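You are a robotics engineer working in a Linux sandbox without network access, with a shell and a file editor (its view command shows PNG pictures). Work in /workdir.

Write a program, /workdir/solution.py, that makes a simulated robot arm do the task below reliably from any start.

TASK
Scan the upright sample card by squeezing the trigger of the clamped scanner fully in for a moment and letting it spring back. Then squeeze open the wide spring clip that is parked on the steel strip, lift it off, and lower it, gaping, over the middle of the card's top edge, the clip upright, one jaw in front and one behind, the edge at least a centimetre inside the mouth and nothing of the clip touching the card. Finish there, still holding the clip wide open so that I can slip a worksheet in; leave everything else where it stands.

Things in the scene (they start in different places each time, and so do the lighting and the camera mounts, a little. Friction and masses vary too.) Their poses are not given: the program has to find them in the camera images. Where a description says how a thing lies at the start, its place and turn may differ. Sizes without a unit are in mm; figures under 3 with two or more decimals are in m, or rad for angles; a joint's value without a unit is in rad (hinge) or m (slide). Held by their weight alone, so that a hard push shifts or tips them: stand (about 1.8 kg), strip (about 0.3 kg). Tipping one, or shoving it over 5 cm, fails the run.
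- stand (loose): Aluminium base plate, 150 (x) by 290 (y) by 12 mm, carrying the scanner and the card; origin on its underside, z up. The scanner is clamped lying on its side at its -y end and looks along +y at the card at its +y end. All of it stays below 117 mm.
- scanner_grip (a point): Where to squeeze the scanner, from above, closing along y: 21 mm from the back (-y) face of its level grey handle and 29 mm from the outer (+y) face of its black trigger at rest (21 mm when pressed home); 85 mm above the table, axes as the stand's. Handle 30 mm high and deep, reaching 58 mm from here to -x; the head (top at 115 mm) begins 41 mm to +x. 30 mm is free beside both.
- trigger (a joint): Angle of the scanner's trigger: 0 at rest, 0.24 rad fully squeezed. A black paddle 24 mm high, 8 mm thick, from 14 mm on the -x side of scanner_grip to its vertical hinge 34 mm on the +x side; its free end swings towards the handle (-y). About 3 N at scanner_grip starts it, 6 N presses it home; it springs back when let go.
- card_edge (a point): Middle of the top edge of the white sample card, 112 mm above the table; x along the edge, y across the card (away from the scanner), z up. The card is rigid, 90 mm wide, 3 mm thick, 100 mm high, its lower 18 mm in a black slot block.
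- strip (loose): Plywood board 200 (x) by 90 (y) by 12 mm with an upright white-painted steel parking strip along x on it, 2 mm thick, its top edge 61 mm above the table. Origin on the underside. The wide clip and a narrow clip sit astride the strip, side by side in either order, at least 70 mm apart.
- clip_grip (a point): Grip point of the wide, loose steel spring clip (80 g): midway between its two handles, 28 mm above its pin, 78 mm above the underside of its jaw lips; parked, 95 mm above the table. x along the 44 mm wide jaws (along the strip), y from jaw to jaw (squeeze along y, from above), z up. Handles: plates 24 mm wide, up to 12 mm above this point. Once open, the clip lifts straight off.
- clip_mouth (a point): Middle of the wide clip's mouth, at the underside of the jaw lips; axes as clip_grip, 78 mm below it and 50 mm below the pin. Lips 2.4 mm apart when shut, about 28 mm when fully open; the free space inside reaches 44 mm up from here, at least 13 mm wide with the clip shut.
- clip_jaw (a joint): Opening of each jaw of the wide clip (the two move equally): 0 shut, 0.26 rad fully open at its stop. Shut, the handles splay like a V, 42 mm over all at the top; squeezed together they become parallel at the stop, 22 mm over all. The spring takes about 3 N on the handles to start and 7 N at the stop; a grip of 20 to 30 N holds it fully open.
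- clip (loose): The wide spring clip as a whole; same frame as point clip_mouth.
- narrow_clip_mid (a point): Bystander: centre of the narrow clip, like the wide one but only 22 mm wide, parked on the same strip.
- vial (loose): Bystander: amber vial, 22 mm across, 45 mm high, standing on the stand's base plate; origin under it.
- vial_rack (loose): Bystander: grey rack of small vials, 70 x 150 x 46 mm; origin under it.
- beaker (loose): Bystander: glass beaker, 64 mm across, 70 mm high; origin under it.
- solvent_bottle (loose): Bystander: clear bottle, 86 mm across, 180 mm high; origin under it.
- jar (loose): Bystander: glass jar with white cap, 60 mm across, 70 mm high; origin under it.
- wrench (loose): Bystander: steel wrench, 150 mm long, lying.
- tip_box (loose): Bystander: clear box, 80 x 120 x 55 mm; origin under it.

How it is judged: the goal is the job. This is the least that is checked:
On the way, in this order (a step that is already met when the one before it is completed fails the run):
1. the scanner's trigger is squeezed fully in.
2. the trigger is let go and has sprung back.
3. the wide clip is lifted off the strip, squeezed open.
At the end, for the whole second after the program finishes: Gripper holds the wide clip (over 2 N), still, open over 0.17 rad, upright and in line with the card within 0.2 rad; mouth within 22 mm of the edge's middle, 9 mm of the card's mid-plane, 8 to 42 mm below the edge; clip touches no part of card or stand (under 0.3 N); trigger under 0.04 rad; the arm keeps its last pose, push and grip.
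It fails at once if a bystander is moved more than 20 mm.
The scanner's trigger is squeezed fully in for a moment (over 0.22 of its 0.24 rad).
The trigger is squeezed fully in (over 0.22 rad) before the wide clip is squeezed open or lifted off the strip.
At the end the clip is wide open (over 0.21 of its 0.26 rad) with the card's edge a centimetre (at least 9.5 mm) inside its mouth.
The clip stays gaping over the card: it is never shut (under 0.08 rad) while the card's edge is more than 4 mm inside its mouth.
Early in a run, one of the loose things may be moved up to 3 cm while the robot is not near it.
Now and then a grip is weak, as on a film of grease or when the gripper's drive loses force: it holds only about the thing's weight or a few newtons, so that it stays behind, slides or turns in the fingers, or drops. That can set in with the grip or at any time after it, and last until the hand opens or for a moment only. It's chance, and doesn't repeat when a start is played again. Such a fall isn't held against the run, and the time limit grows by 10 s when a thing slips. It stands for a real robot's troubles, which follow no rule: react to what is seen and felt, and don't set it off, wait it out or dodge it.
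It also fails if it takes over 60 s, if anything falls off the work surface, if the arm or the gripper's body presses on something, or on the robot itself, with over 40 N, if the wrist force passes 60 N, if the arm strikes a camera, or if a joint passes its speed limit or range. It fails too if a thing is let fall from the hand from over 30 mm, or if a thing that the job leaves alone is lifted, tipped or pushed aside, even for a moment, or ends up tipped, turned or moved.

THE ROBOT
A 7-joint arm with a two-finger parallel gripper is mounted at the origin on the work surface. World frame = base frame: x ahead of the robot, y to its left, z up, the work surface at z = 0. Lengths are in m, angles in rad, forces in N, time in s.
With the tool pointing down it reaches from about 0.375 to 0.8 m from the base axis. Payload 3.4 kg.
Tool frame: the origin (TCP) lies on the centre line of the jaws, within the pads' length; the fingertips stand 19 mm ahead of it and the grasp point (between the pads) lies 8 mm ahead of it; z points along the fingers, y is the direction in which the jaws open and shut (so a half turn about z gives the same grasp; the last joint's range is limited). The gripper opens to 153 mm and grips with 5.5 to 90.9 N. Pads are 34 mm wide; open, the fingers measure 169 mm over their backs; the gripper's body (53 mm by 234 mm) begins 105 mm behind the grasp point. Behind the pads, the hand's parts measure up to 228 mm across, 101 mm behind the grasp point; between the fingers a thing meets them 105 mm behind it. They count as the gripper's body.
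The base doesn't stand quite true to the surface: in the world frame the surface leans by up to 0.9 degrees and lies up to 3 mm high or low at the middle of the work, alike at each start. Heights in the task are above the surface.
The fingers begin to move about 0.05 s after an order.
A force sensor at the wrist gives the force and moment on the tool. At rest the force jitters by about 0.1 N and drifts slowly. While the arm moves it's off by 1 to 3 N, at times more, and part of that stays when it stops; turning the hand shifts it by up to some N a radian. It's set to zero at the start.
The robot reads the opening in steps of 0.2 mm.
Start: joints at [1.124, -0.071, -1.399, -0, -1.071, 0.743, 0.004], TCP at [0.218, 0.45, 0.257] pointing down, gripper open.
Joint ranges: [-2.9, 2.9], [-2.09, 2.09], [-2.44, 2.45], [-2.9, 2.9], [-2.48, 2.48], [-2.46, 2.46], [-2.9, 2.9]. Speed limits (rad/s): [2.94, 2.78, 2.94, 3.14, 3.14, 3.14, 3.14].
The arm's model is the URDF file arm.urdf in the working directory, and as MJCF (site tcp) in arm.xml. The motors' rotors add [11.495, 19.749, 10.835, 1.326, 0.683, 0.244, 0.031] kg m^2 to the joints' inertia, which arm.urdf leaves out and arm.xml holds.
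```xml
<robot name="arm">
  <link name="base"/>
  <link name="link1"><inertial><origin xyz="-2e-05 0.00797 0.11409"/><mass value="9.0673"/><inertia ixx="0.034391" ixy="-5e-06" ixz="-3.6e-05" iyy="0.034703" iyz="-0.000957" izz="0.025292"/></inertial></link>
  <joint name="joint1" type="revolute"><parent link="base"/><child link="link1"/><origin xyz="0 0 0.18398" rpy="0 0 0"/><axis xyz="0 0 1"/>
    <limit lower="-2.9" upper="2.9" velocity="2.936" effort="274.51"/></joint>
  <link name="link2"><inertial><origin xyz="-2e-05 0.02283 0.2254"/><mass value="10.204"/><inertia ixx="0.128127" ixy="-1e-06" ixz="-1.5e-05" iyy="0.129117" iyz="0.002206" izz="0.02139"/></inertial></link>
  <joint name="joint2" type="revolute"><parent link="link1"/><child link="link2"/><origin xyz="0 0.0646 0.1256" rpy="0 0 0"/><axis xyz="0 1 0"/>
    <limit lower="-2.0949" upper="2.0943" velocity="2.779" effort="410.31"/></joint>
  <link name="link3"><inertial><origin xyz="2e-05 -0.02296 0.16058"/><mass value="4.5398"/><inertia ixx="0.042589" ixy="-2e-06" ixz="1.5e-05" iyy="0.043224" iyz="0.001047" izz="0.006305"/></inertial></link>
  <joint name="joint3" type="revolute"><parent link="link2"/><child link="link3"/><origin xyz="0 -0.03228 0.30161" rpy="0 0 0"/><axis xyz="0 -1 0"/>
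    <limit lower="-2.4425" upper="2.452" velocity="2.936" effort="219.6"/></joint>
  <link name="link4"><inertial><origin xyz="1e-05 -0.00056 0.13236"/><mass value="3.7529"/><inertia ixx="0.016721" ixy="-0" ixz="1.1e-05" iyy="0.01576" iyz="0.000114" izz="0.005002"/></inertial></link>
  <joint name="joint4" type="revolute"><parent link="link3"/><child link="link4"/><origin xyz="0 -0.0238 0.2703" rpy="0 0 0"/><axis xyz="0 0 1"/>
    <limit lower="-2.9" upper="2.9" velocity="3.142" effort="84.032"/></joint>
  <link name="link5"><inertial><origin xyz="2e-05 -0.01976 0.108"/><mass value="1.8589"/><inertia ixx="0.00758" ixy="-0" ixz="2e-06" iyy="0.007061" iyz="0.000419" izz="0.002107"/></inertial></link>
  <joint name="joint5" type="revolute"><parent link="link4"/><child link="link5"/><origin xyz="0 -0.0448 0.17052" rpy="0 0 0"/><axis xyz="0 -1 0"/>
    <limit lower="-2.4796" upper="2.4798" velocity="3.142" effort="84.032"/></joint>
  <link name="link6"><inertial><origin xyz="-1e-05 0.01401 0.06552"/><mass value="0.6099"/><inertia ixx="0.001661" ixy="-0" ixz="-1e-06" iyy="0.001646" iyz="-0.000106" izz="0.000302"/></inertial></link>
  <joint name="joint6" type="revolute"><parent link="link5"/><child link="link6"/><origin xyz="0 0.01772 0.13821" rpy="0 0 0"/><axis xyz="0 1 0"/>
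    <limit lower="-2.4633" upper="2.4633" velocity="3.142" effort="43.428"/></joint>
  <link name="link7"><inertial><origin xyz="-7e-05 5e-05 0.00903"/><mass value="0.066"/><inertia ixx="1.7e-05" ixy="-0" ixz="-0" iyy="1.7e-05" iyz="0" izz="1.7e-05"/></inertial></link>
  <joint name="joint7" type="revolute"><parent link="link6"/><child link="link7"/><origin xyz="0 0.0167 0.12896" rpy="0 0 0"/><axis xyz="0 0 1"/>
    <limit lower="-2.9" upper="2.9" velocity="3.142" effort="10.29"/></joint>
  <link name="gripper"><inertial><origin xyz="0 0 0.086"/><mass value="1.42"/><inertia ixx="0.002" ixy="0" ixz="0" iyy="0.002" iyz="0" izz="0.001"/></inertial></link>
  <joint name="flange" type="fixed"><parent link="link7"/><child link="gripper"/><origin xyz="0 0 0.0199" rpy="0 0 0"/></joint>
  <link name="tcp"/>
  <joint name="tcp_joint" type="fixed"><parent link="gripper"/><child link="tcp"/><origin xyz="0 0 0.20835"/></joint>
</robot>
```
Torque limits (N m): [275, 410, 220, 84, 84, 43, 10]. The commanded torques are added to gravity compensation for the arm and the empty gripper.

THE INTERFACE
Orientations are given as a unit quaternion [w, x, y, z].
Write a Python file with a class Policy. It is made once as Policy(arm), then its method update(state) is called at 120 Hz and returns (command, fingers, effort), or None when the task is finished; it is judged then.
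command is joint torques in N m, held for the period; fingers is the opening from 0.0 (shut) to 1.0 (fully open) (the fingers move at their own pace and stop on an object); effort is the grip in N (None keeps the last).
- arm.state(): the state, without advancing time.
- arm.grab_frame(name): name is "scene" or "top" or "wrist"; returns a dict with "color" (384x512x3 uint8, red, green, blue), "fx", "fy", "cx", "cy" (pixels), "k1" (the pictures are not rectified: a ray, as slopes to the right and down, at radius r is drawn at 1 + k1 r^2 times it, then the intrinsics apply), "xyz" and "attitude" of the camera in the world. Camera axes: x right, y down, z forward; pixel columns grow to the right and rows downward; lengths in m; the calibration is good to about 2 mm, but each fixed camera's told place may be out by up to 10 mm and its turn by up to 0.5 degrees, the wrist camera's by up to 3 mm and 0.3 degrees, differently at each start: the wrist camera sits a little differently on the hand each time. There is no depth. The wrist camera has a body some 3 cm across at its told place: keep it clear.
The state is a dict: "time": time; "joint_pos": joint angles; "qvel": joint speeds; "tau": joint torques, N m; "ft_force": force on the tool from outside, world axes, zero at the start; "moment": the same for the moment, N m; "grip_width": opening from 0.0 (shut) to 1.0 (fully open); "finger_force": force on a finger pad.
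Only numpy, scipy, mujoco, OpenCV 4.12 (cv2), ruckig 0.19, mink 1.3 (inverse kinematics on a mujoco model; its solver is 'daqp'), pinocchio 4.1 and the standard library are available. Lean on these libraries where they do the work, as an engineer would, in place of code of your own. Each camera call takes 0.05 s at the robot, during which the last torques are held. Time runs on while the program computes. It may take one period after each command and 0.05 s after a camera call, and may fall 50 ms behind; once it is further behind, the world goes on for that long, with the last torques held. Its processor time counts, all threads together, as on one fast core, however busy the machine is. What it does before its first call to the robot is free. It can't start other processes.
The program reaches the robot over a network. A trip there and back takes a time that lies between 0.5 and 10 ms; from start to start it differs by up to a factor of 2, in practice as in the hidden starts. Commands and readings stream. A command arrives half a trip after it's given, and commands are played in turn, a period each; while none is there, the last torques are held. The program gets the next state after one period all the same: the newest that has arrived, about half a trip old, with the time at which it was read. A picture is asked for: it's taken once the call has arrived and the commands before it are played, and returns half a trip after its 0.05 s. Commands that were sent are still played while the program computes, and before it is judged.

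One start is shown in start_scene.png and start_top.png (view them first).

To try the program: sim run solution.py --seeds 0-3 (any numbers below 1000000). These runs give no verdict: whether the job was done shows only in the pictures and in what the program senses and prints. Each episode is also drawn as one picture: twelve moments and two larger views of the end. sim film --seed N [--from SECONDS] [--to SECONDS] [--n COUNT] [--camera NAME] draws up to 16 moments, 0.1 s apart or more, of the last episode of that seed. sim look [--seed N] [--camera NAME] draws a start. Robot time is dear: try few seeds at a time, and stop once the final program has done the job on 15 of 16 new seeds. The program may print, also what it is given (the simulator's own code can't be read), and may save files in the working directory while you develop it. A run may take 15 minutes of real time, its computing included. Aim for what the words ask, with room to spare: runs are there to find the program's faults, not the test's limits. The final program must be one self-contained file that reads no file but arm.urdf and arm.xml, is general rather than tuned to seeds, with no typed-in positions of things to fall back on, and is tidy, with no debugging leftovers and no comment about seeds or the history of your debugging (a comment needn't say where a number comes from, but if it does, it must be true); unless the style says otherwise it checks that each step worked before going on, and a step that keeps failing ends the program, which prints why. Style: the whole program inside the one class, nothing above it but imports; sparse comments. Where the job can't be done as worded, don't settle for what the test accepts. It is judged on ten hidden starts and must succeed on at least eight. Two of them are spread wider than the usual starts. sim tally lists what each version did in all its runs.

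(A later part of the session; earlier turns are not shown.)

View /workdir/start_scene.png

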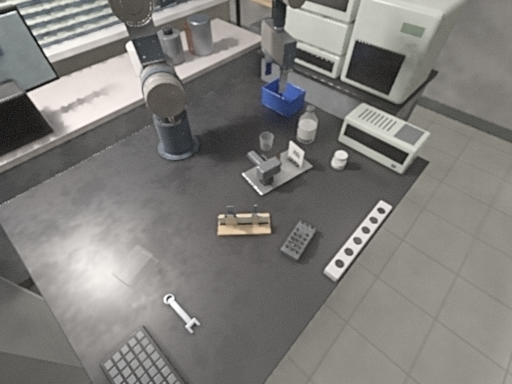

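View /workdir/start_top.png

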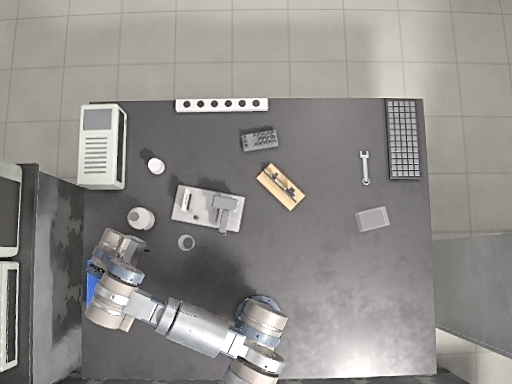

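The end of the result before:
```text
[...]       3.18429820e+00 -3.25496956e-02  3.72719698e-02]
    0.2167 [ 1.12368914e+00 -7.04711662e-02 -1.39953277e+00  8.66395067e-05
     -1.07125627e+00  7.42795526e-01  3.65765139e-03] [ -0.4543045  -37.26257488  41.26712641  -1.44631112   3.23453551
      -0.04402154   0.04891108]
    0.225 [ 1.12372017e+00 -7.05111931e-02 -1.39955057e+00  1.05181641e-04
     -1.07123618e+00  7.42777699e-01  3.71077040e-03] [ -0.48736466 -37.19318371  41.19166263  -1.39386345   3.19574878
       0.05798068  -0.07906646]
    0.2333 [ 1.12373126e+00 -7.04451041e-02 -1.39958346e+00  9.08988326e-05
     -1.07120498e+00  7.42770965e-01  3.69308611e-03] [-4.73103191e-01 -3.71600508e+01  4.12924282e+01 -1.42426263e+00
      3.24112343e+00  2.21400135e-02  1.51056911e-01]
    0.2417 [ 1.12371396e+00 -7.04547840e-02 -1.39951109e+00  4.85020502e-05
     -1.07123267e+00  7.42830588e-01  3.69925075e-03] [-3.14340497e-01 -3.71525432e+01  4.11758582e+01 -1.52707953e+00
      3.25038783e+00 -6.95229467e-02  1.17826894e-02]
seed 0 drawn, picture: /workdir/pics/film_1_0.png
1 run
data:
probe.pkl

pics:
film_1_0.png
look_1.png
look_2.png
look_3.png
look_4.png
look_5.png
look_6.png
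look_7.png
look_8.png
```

```bash
cd /workdir; python -c "
import pickle,mujoco,numpy as np
from scipy.spatial.transform import Rotation as R
np.set_printoptions(precision=4,suppress=True)
d,st=pickle.load(open('data/probe.pkl','rb'))
m=mujoco.MjModel.from_xml_path('arm.xml');D=mujoco.MjData(m);D.qpos[:]=st['joint_pos'];mujoco.mj_forward(m,D)
p=D.site_xpos[0];Rt=D.site_xmat[0].reshape(3,3);print(p,Rt)
w=d['wrist'];Rc=R.from_quat(w['attitude'],scalar_first=True).as_matrix()
print(Rt.T@(w['xyz']-p));print(Rt.T@Rc)
print(D.qfrc_bias)
M=np.zeros((7,7));mujoco.mj_fullM(m,M,D.qM) if hasattr(D,'qM') else None;print(M, mujoco.__version__)
"
```

View /workdir/pics/film_1_0.png

```text
[0.2176 0.4497 0.2568] [[-0.4356 -0.9001 -0.0007]
 [-0.9001  0.4356 -0.0013]
 [ 0.0015  0.0001 -1.    ]]
[-0.0818  0.0058 -0.1886]
[[-0.0004  0.968   0.2508]
 [-1.     -0.0008  0.0014]
 [ 0.0016 -0.2508  0.968 ]]
[  0.     -37.044   41.1855  -1.3853   3.2429   0.0055  -0.    ]
Traceback (most recent call last):
  File "<string>", line 11, in <module>
    M=np.zeros((7,7));mujoco.mj_fullM(m,M,D.qM) if hasattr(D,'qM') else None;print(M, mujoco.__version__)
                      ~~~~~~~~~~~~~~~^^^^^^^^^^
TypeError: mj_fullM(): incompatible function arguments. The following argument types are supported:
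    1. (m: mujoco._structs.MjModel, d: mujoco._structs.MjData, dst: typing.Annotated[numpy.typing.NDArray[numpy.float64], "[m, n]", "flags.writeable", "flags.c_contiguous"]) -> None

Invoked with: <mujoco._structs.MjModel object at 0x7fafc67a87f0>, array([[0., 0., 0., 0., 0., 0., 0.],
       [0., 0., 0., 0., 0., 0., 0.],
       [0., 0., 0., 0., 0., 0., 0.],
       [0., 0., 0., 0., 0., 0., 0.],
       [0., 0., 0., 0., 0., 0., 0.],
       [0., 0., 0., 0., 0., 0., 0.],
       [0., 0., 0., 0., 0., 0., 0.]]), array([13.244 , 23.3206, -0.1897, 12.7115, -1.8852,  0.0025,  1.568 ,
       -0.0711,  0.0786,  0.4041,  0.9155, -0.007 ,  0.2955, -0.0645,
        0.0099,  0.3299, -0.1248, -0.001 , -0.0842, -0.0309, -0.0007,
        0.0319, -0.    ,  0.    , -0.0002,  0.    ,  0.    , -0.001 ])
```

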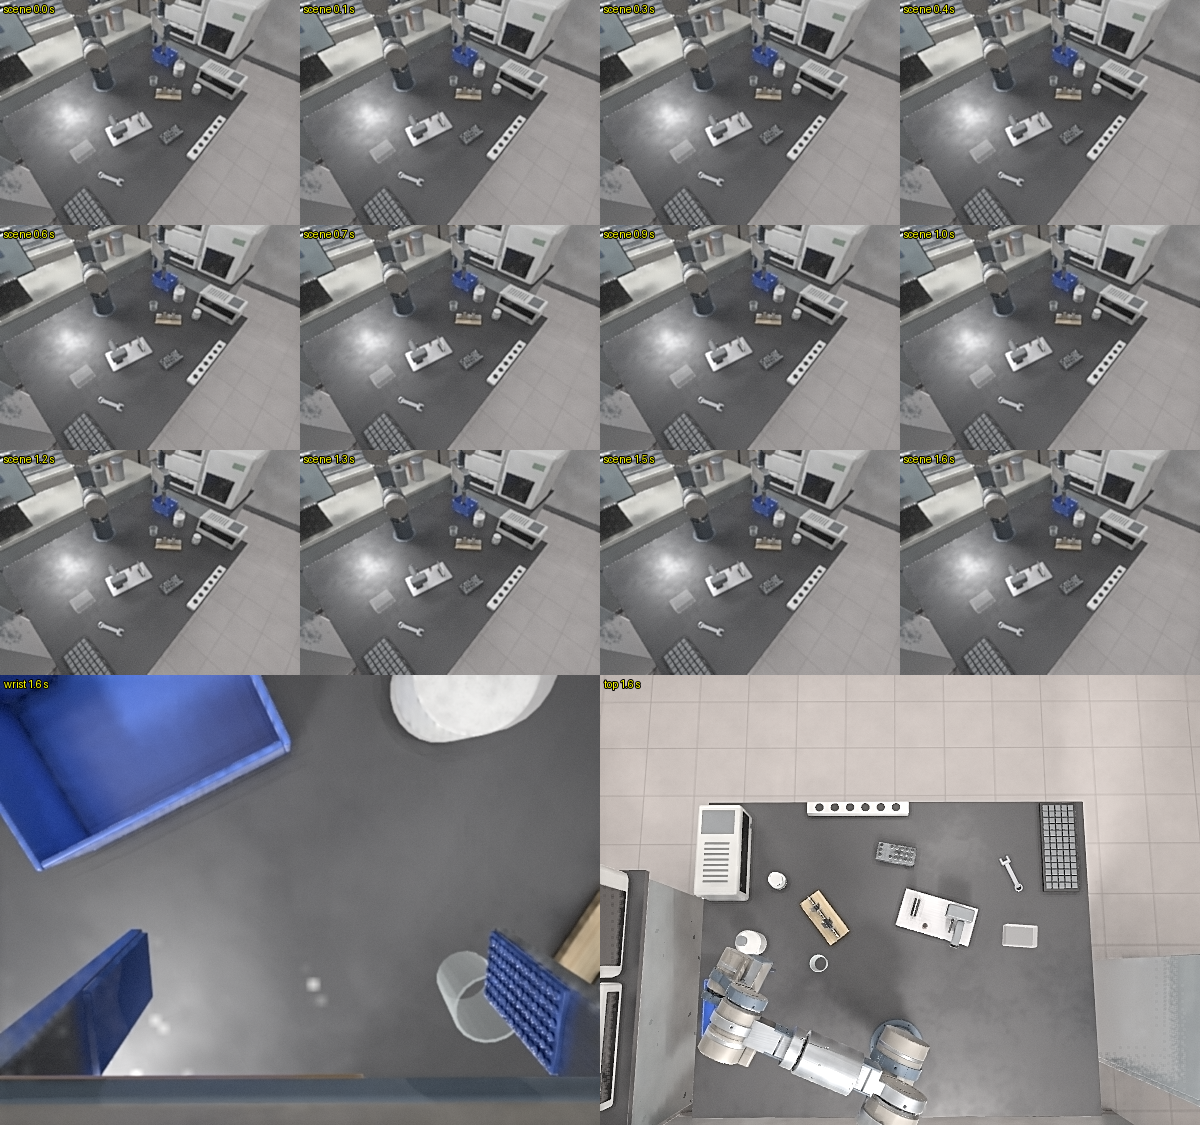

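```bash
cd /workdir; for s in 6 7 8 9 10 11 12 13 14 15 16 17; do sim look --seed $s --camera top >/dev/null; done; cat > dev/c0.py <<'E'
import pickle,numpy as np,cv2
from scipy.spatial.transform import Rotation as R
d,st=pickle.load(open('data/probe.pkl','rb'))
f=d['top']
def project(f,P):
    c=(P-f['xyz'])@R.from_quat(f['attitude'],scalar_first=True).as_matrix()
    s=c[...,:2]/c[...,2:]
    s=s*(1+f['k1']*(s*s).sum(-1,keepdims=True))
    return s*[f['fx'],f['fy']]+[f['cx'],f['cy']]
X,Y=np.meshgrid(np.arange(.95,.15,-.003),np.arange(.75,-.75,-.003),indexing='ij')
uv=project(f,np.stack([X,Y,X*0+.012],-1)).astype('f4')
o=[cv2.remap(cv2.imread(f'pics/look_{i}.png'),uv[...,0],uv[...,1],cv2.INTER_CUBIC) for i in list(range(1,7))+list(range(9,21))]
cv2.imwrite('m.png',np.vstack([np.hstack(o[i:i+3]) for i in range(0,18,3)]))
E
python dev/c0.py
```

View /workdir/m.png

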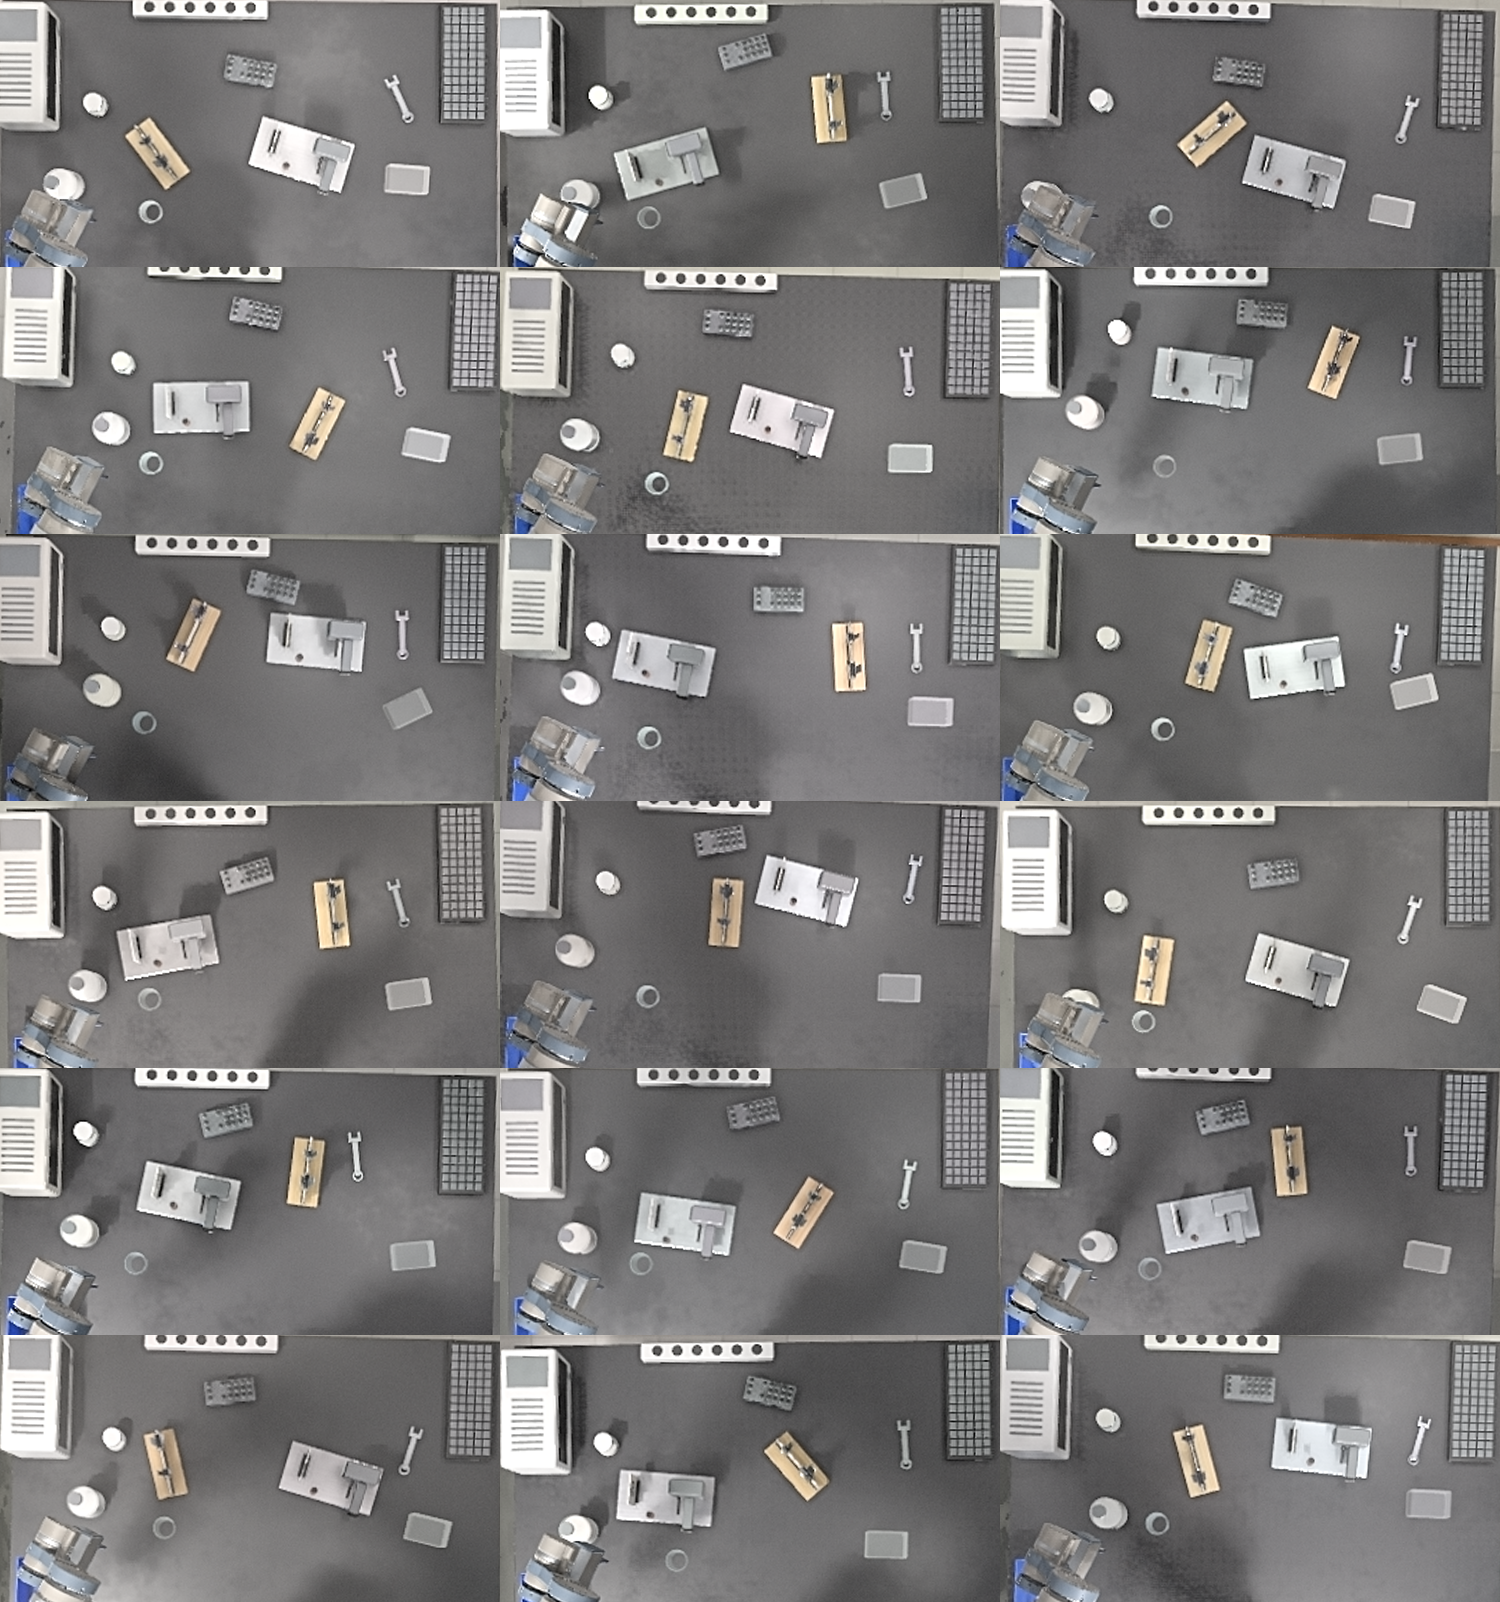

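```bash
cd /workdir; cat > dev/base.py <<'E'
import cv2
import mink
import mujoco
import numpy as np
import ruckig
from scipy.spatial.transform import Rotation


class Base:
    DT = 1 / 120
    STROKE = 0.153

    def __init__(self, arm):
        cv2.setNumThreads(1)
        self.arm = arm
        self.model = mujoco.MjModel.from_xml_path("arm.xml")
        self.model.opt.gravity[:] = 0
        self.data = mujoco.MjData(self.model)
        self.ik = mink.Configuration(self.model)
        self.tool_task = mink.FrameTask("tcp", "site", 1.0, 0.5)
        self.posture_task = mink.PostureTask(self.model, [0, 2e-3, 2e-3, 2e-2, 2e-3, 2e-3, 0])
        self.limits = [mink.ConfigurationLimit(self.model, min_distance_from_limits=0.05)]
        self.state = arm.state()
        q = np.array(self.state["joint_pos"])
        self.ik.update(q)
        self.posture_task.set_target(q)
        self.q_ref, self.v_ref, self.integral = q.copy(), np.zeros(7), np.zeros(7)
        p, R = self.tool()
        self.pose = np.r_[p, np.arctan2(-R[1, 0], -R[0, 0]), 0, 0]
        self.opening, self.effort = self.STROKE, 20.0
        self.script = self.job()

    def update(self, state):
        self.state = state
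        try:
            next(self.script)
        except StopIteration:
            return None
        return self.torques(), self.opening / self.STROKE, self.effort

    def tool(self):
        self.data.qpos[:] = self.state["joint_pos"]
        mujoco.mj_kinematics(self.model, self.data)
        return self.data.site_xpos[0].copy(), self.data.site_xmat[0].reshape(3, 3).copy()

    def torques(self):
        R = Rotation.from_euler("ZYX", self.pose[3:]).as_matrix() @ np.diag([-1., 1, -1])
        self.tool_task.set_target(mink.SE3.from_rotation_and_translation(mink.SO3.from_matrix(R), self.pose[:3]))
        v = mink.solve_ik(self.ik, [self.tool_task, self.posture_task], self.DT, "daqp", 1e-3, limits=self.limits)
        v = v / max(1, np.abs(v).max() / 2.2)
        self.ik.integrate_inplace(v, self.DT)
        a = (v - self.v_ref) / self.DT
        err = self.q_ref - self.state["joint_pos"]
        verr = self.v_ref - self.state["qvel"]
        self.q_ref, self.v_ref = self.ik.q, v
        kp = np.array([6000, 9000, 5500, 800, 700, 250, 28.])
        kd = np.array([450, 720, 420, 52, 36, 13, 1.3])
        self.integral = np.clip(self.integral + 4 * kp * err * self.DT, -self.IMAX, self.IMAX)
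        d = self.data
        d.qpos[:], d.qvel[:], d.qacc[:] = self.q_ref, v, np.clip(a, -15, 15)
        mujoco.mj_inverse(self.model, d)
        self.dbg = (err, verr, d.qfrc_inverse.copy(), v)
        return d.qfrc_inverse + kp * err + kd * verr + self.integral
    IMAX = np.array([20, 25, 20, 8, 8, 4, 1.5])

    def wait(self, seconds):
        for _ in range(round(seconds / self.DT)):
            yield

    def move(self, goal, speed=0.45, accel=1.2):
        otg, inp, out = ruckig.Ruckig(6, self.DT), ruckig.InputParameter(6), ruckig.OutputParameter(6)
        scale = np.array([1, 1, 1, 3, 2, 2.])
        inp.current_position, inp.target_position = self.pose, np.r_[goal, np.zeros(6 - len(goal))]
        inp.max_velocity, inp.max_acceleration, inp.max_jerk = speed * scale, accel * scale, 6 * accel * scale
        inp.synchronization = ruckig.Synchronization.Phase
        result = ruckig.Result.Working
        while result == ruckig.Result.Working:
            result = otg.update(inp, out)
            out.pass_to_input(inp)
            self.pose = np.array(out.new_position)
            yield

    def picture(self, name):
        f = dict(self.arm.grab_frame(name))
        f["R"] = Rotation.from_quat(f["attitude"], scalar_first=True).as_matrix()
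        return f

    @staticmethod
    def project(f, points):
        c = (points - f["xyz"]) @ f["R"]
        s = c[..., :2] / c[..., 2:]
        s = s * (1 + f["k1"] * (s * s).sum(-1, keepdims=True))
        return s * [f["fx"], f["fy"]] + [f["cx"], f["cy"]]

    def survey(self, f):
        step = 0.005
        X, Y = np.meshgrid(np.arange(0.15, 0.95, step), np.arange(-0.7, 0.7, step), indexing="ij")
        uv = self.project(f, np.stack([X, Y, np.full_like(X, 0.012)], -1)).astype("f4")
        rgb = cv2.remap(f["color"], uv[..., 0], uv[..., 1], cv2.INTER_LINEAR).astype("f4")
        wood = (rgb[..., 0] - rgb[..., 2]) / (rgb[..., 0] + 20)
        bright = np.log(rgb.min(-1) + 10)
        reach = (np.hypot(X, Y) > 0.3) & (np.hypot(X, Y) < 0.85)
        found = []
        for image, size, cap in ((bright, (0.15, 0.29), 0.05), (wood, (0.2, 0.09), 0.03)):
            image = cv2.GaussianBlur(image, (0, 0), 1.0)
            gy, gx = cv2.Sobel(image, -1, 1, 0, scale=1/8), cv2.Sobel(image, -1, 0, 1, scale=1/8)
            norm = np.maximum(np.hypot(gx, gy), cap)
            gx, gy = gx / norm, gy / norm
            best = (-np.inf,)
            for yaw in np.radians(np.arange(-90, 90, 4)):
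                axes = np.array([[np.cos(yaw), np.sin(yaw)], [-np.sin(yaw), np.cos(yaw)]])
                sides = []
                for k in (0, 1):
                    g = gx * np.float32(axes[k, 0]) + gy * np.float32(axes[k, 1])
                    g = np.pad(g * np.abs(g), 40)
                    for sign in (-1, 1):
                        at = sign * size[k] / 2 * axes[k] + np.linspace(-0.45, 0.45, 10)[:, None] * size[1 - k] * axes[1 - k]
                        sides.append(-sign * sum(g[i:i + X.shape[0], j:j + X.shape[1]] for i, j in np.rint(at / step + 40).astype(int)) / 10)
                score = (np.mean(sides, 0) + np.min(sides, 0)) / 2 * reach
                i = score.argmax()
                best = max(best, (score.flat[i], X.flat[i], Y.flat[i], yaw))
            found.append(best)
        return np.array(found)
E
cat > dev/c1.py <<'E'
import pickle,numpy as np,cv2,time
from base import *
d,st=pickle.load(open('data/probe.pkl','rb'))
f=d['top'];f["R"] = Rotation.from_quat(f["attitude"], scalar_first=True).as_matrix()
b=Base.__new__(Base);np.set_printoptions(precision=3,suppress=True)
for i in list(range(1,7))+list(range(9,21)):
    f['color']=cv2.imread(f'pics/look_{i}.png')[...,::-1].copy();t=time.time();print(b.survey(f).ravel(),time.time()-t)
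E
python dev/c1.py
```

```text
[ 0.951  0.49  -0.155 -0.314  0.488  0.49   0.275  0.803] 0.188399076461792
[ 0.941  0.46   0.255  0.244  0.606  0.625 -0.245  0.105] 0.17590641975402832
[ 0.97   0.435 -0.13  -0.244  0.502  0.55   0.115 -0.733] 0.1764390468597412
[ 0.976  0.53   0.15   0.035  0.699  0.48  -0.2   -0.384] 0.18110251426696777
[ 0.946  0.49  -0.095 -0.244  0.558  0.475  0.195 -0.384] 0.17620372772216797
[ 0.966  0.62   0.145 -0.105  0.562  0.665 -0.255 -0.454] 0.18169522285461426
[ 0.988  0.625 -0.2   -0.105  0.48   0.65   0.17  -0.524] 0.17927885055541992
[ 0.964  0.56   0.26  -0.175  0.546  0.59  -0.29  -0.035] 0.17248797416687012
[ 0.973  0.555 -0.13   0.105  0.568  0.585  0.125 -0.384] 0.17703723907470703
[ 0.985  0.51   0.245  0.175  0.512  0.625 -0.25   0.105] 0.17704176902770996
[ 0.981  0.68  -0.17  -0.244  0.591  0.625  0.075 -0.105] 0.186934232711792
[ 0.944  0.445 -0.14  -0.244  0.534  0.455  0.29  -0.175] 0.17889666557312012
[ 0.961  0.57   0.185 -0.244  0.652  0.635 -0.165 -0.175] 0.17784667015075684
[ 0.968  0.48   0.195 -0.175  0.732  0.52  -0.16  -0.524] 0.1818246841430664
[ 0.964  0.495  0.125  0.175  0.561  0.675 -0.12   0.105] 0.18968868255615234
[ 0.961  0.525 -0.24  -0.314  0.618  0.57   0.255  0.384] 0.17968344688415527
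[ 0.961  0.46   0.255 -0.105  0.74   0.56  -0.14   0.803] 0.1770336627960205
[ 0.991  0.61  -0.215 -0.105  0.368  0.575  0.16   0.384] 0.18056869506835938
```

```bash
cd /workdir; cat > dev/ex1.py <<'E'
import sys; sys.path.insert(0,'/workdir/dev')
from base import *
import pickle,time
class Policy(Base):
    def update(s,st):
        t=time.process_time()
        r=super().update(st)
        if r: s.log.append(np.r_[st['time'],np.concatenate(s.dbg),s.integral,st['ft_force'],st['moment'],time.process_time()-t,r[0]])
        return r
    def job(s):
        s.log=[];pics=[]
        def snap(n='wrist'):
            f=s.picture(n);f['tool']=s.tool();f['name']=n;pics.append(f);return f
        def at(o,x,y,z,dy=0,pitch=0,roll=0):
            c,sn=np.cos(o[3]),np.sin(o[3]);return [o[1]+c*x-sn*y,o[2]+sn*x+c*y,z,o[3]+dy,pitch,roll]
        yield
        stand,strip=s.survey(snap('top'));snap('scene');print(stand,strip)
        yield
        for g in [at(stand,0,0,.27),at(stand,-.02,-.09,.18),at(stand,0,.08,.18),at(stand,0,0,.2,np.pi/2),at(stand,0,0,.2,-np.pi/2),
                  at(strip,0,0,.22),at(strip,0,0,.15),at(strip,0,0,.16,np.pi/2),at(strip,0,0.07,.16,np.pi/2),at(strip,0,-0.03,.16,-np.pi/2)]:
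            yield from s.move(g); yield from s.wait(.3); snap()
            p,R=s.tool();print(round(s.state['time'],2),np.round((p-s.pose[:3])*1e3,2),s.state['joint_pos'].round(2),s.state['ft_force'].round(2))
        pickle.dump((pics,np.array(s.log)),open(f'data/ex1_{int(stand[1]*1000)}.pkl','wb'))
E
sim run dev/ex1.py --seeds 0-1; ls data
```

```text
seed 0: ran (21.55 s, 0.05 s of it while the program computed)
  peaks (forces smoothed over 0.04 s; joint_speed as a share of its limit): {'wrist_N': 19.73, 'joint_speed': 0.93}
  printed:
    [ 0.95120651  0.49       -0.155      -0.31415927] [0.48343718 0.49       0.275      0.80285146]
    2.37 [0.07 0.06 0.03] [-0.3  -0.03 -1.34 -0.   -1.06  0.78  0.01] [ 3.5  -4.31 -0.34]
    3.46 [ 0.07 -0.1   0.13] [-0.48 -0.06 -1.54  0.   -1.04  0.62 -0.17] [ 3.81 -4.5   0.11]
    4.72 [ 0.01 -0.06 -0.02] [-0.15 -0.   -1.49 -0.   -1.01  0.64  0.17] [ 3.69 -4.74 -0.24]
    6.78 [0.02 0.01 0.  ] [-0.3  -0.03 -1.48 -0.   -1.03  0.67 -1.56] [-0.64  0.41  0.07]
    10.02 [-0.02 -0.04  0.03] [-0.3  -0.03 -1.48 -0.   -1.03  0.67  1.59] [-1.23 -9.01  0.09]
    12.9 [ 0.   -0.04 -0.  ] [ 0.51  0.11 -1.31  0.   -0.97  0.75 -0.29] [ 1.5  -0.34  0.12]
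    13.94 [ 0.08  0.02 -0.01] [ 0.51  0.13 -1.43 -0.   -0.94  0.65 -0.29] [ 1.29 -0.41  0.21]
    16.0 [-0.06  0.04 -0.02] [ 0.51  0.12 -1.41  0.   -0.95  0.66 -1.86] [-4.6  -2.22 -0.1 ]
    16.97 [-0.12  0.07  0.06] [ 0.64  0.08 -1.46  0.   -0.97  0.64 -1.73] [-4.87 -2.36  0.01]
    20.19 [ 0.05 -0.01  0.  ] [ 0.46  0.15 -1.38 -0.   -0.94  0.67  1.24] [ 3.16 -6.54  0.18]
seed 1: ran (20.03 s)
  peaks (forces smoothed over 0.04 s; joint_speed as a share of its limit): {'wrist_N': 13.17, 'joint_speed': 0.68}
  printed:
    [0.95222831 0.45       0.28       0.2443461 ] [ 0.58555639  0.615      -0.225       0.03490659]
    1.62 [-0.11  0.13 -0.01] [ 0.56  0.02 -1.3   0.   -1.03  0.8   0.32] [-2.59 -0.25  0.19]
    2.72 [-0.02  0.   -0.01] [ 0.4  -0.09 -1.57  0.   -1.05  0.61  0.15] [-2.47 -0.24  0.05]
    4.01 [ 0.   -0.02 -0.05] [ 0.7   0.11 -1.38  0.   -0.96  0.69  0.45] [-2.5  -0.43 -0.16]
    6.08 [ 0.04  0.04 -0.05] [ 0.56  0.02 -1.43 -0.   -1.01  0.68 -1.26] [1.01 1.88 0.08]
    9.3 [ 0.12 -0.02  0.06] [ 0.56  0.02 -1.43 -0.   -1.01  0.68  1.89] [-4.85  3.36  0.09]
    11.32 [ 0.04  0.05 -0.01] [-0.35  0.38 -1.02 -0.   -0.84  0.9  -0.39] [-3.06 -0.01  0.06]
    12.36 [ 0.25 -0.13 -0.06] [-0.35  0.4  -1.14 -0.   -0.82  0.79 -0.38] [-2.98 -0.23  0.22]
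    14.42 [-0.09  0.05  0.02] [-0.35  0.39 -1.12  0.   -0.83  0.8  -1.96] [ 0.87  1.22 -0.26]
    15.45 [-0.07  0.12 -0.  ] [-0.24  0.33 -1.2   0.   -0.86  0.76 -1.85] [1.04 0.79 0.05]
    18.68 [0.05 0.01 0.01] [-0.39  0.43 -1.08  0.   -0.82  0.82  1.15] [-4.52  3.78 -0.11]
seed 0 drawn, picture: /workdir/pics/film_3_0.png
seed 1 drawn, picture: /workdir/pics/film_3_1.png
2 run
ex1_450.pkl
ex1_490.pkl
probe.pkl
```

```bash
cd /workdir; python -c "import matplotlib" ; cat > dev/plot.py <<'E'
import cv2,numpy as np
def plot(t,series,path,W=1500,H=130):
    rows=[]
    cols=[(200,0,0),(0,140,0),(0,0,220),(0,150,200),(200,0,200),(150,150,0),(0,0,0)]
    for name,y in series:
        y=np.asarray(y).reshape(len(t),-1);im=np.full((H,W,3),255,'u1');lo,hi=y.min(),y.max()+1e-9
        for s in np.arange(np.ceil(t[0]),t[-1]):
            x=int((s-t[0])/(t[-1]-t[0])*(W-1));cv2.line(im,(x,0),(x,H),(220,220,220));cv2.putText(im,str(int(s)),(x,H-3),0,.35,(99,99,99))
        for k in range(y.shape[1]):
            p=np.c_[(t-t[0])/(t[-1]-t[0])*(W-1),(H-5)-(y[:,k]-lo)/(hi-lo)*(H-10)]
            cv2.polylines(im,[p.astype('i4')],False,cols[k])
        cv2.putText(im,f'{name} [{lo:.4g},{hi:.4g}]',(5,14),0,.45,(0,0,0));im[-1]=0;rows.append(im)
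    cv2.imwrite(path,np.vstack(rows))
E
python -c "
import sys;sys.path.insert(0,'dev')
from plot import *
import pickle
pics,L=pickle.load(open('data/ex1_490.pkl','rb'))
plot(L[:,0],[('err',L[:,1:8]),('verr',L[:,8:15]),('ff',L[:,15:22]),('v',L[:,22:29]),('int',L[:,29:36]),('F',L[:,36:39]),('M',L[:,39:42]),('cpu',np.minimum(L[:,42],.01))],'p.png')
for n in (490,450):
  pics,L=pickle.load(open(f'data/ex1_{n}.pkl','rb'))
  im=[p['color'][...,::-1] for p in pics]
  cv2.imwrite(f'm{n}.png',np.vstack([np.hstack(im[i:i+3]) for i in range(0,12,3)]))
"
```

View /workdir/p.png

View /workdir/m490.png

View /workdir/m450.png

```text
Traceback (most recent call last):
  File "<string>", line 1, in <module>
    import matplotlib
ModuleNotFoundError: No module named 'matplotlib'
```

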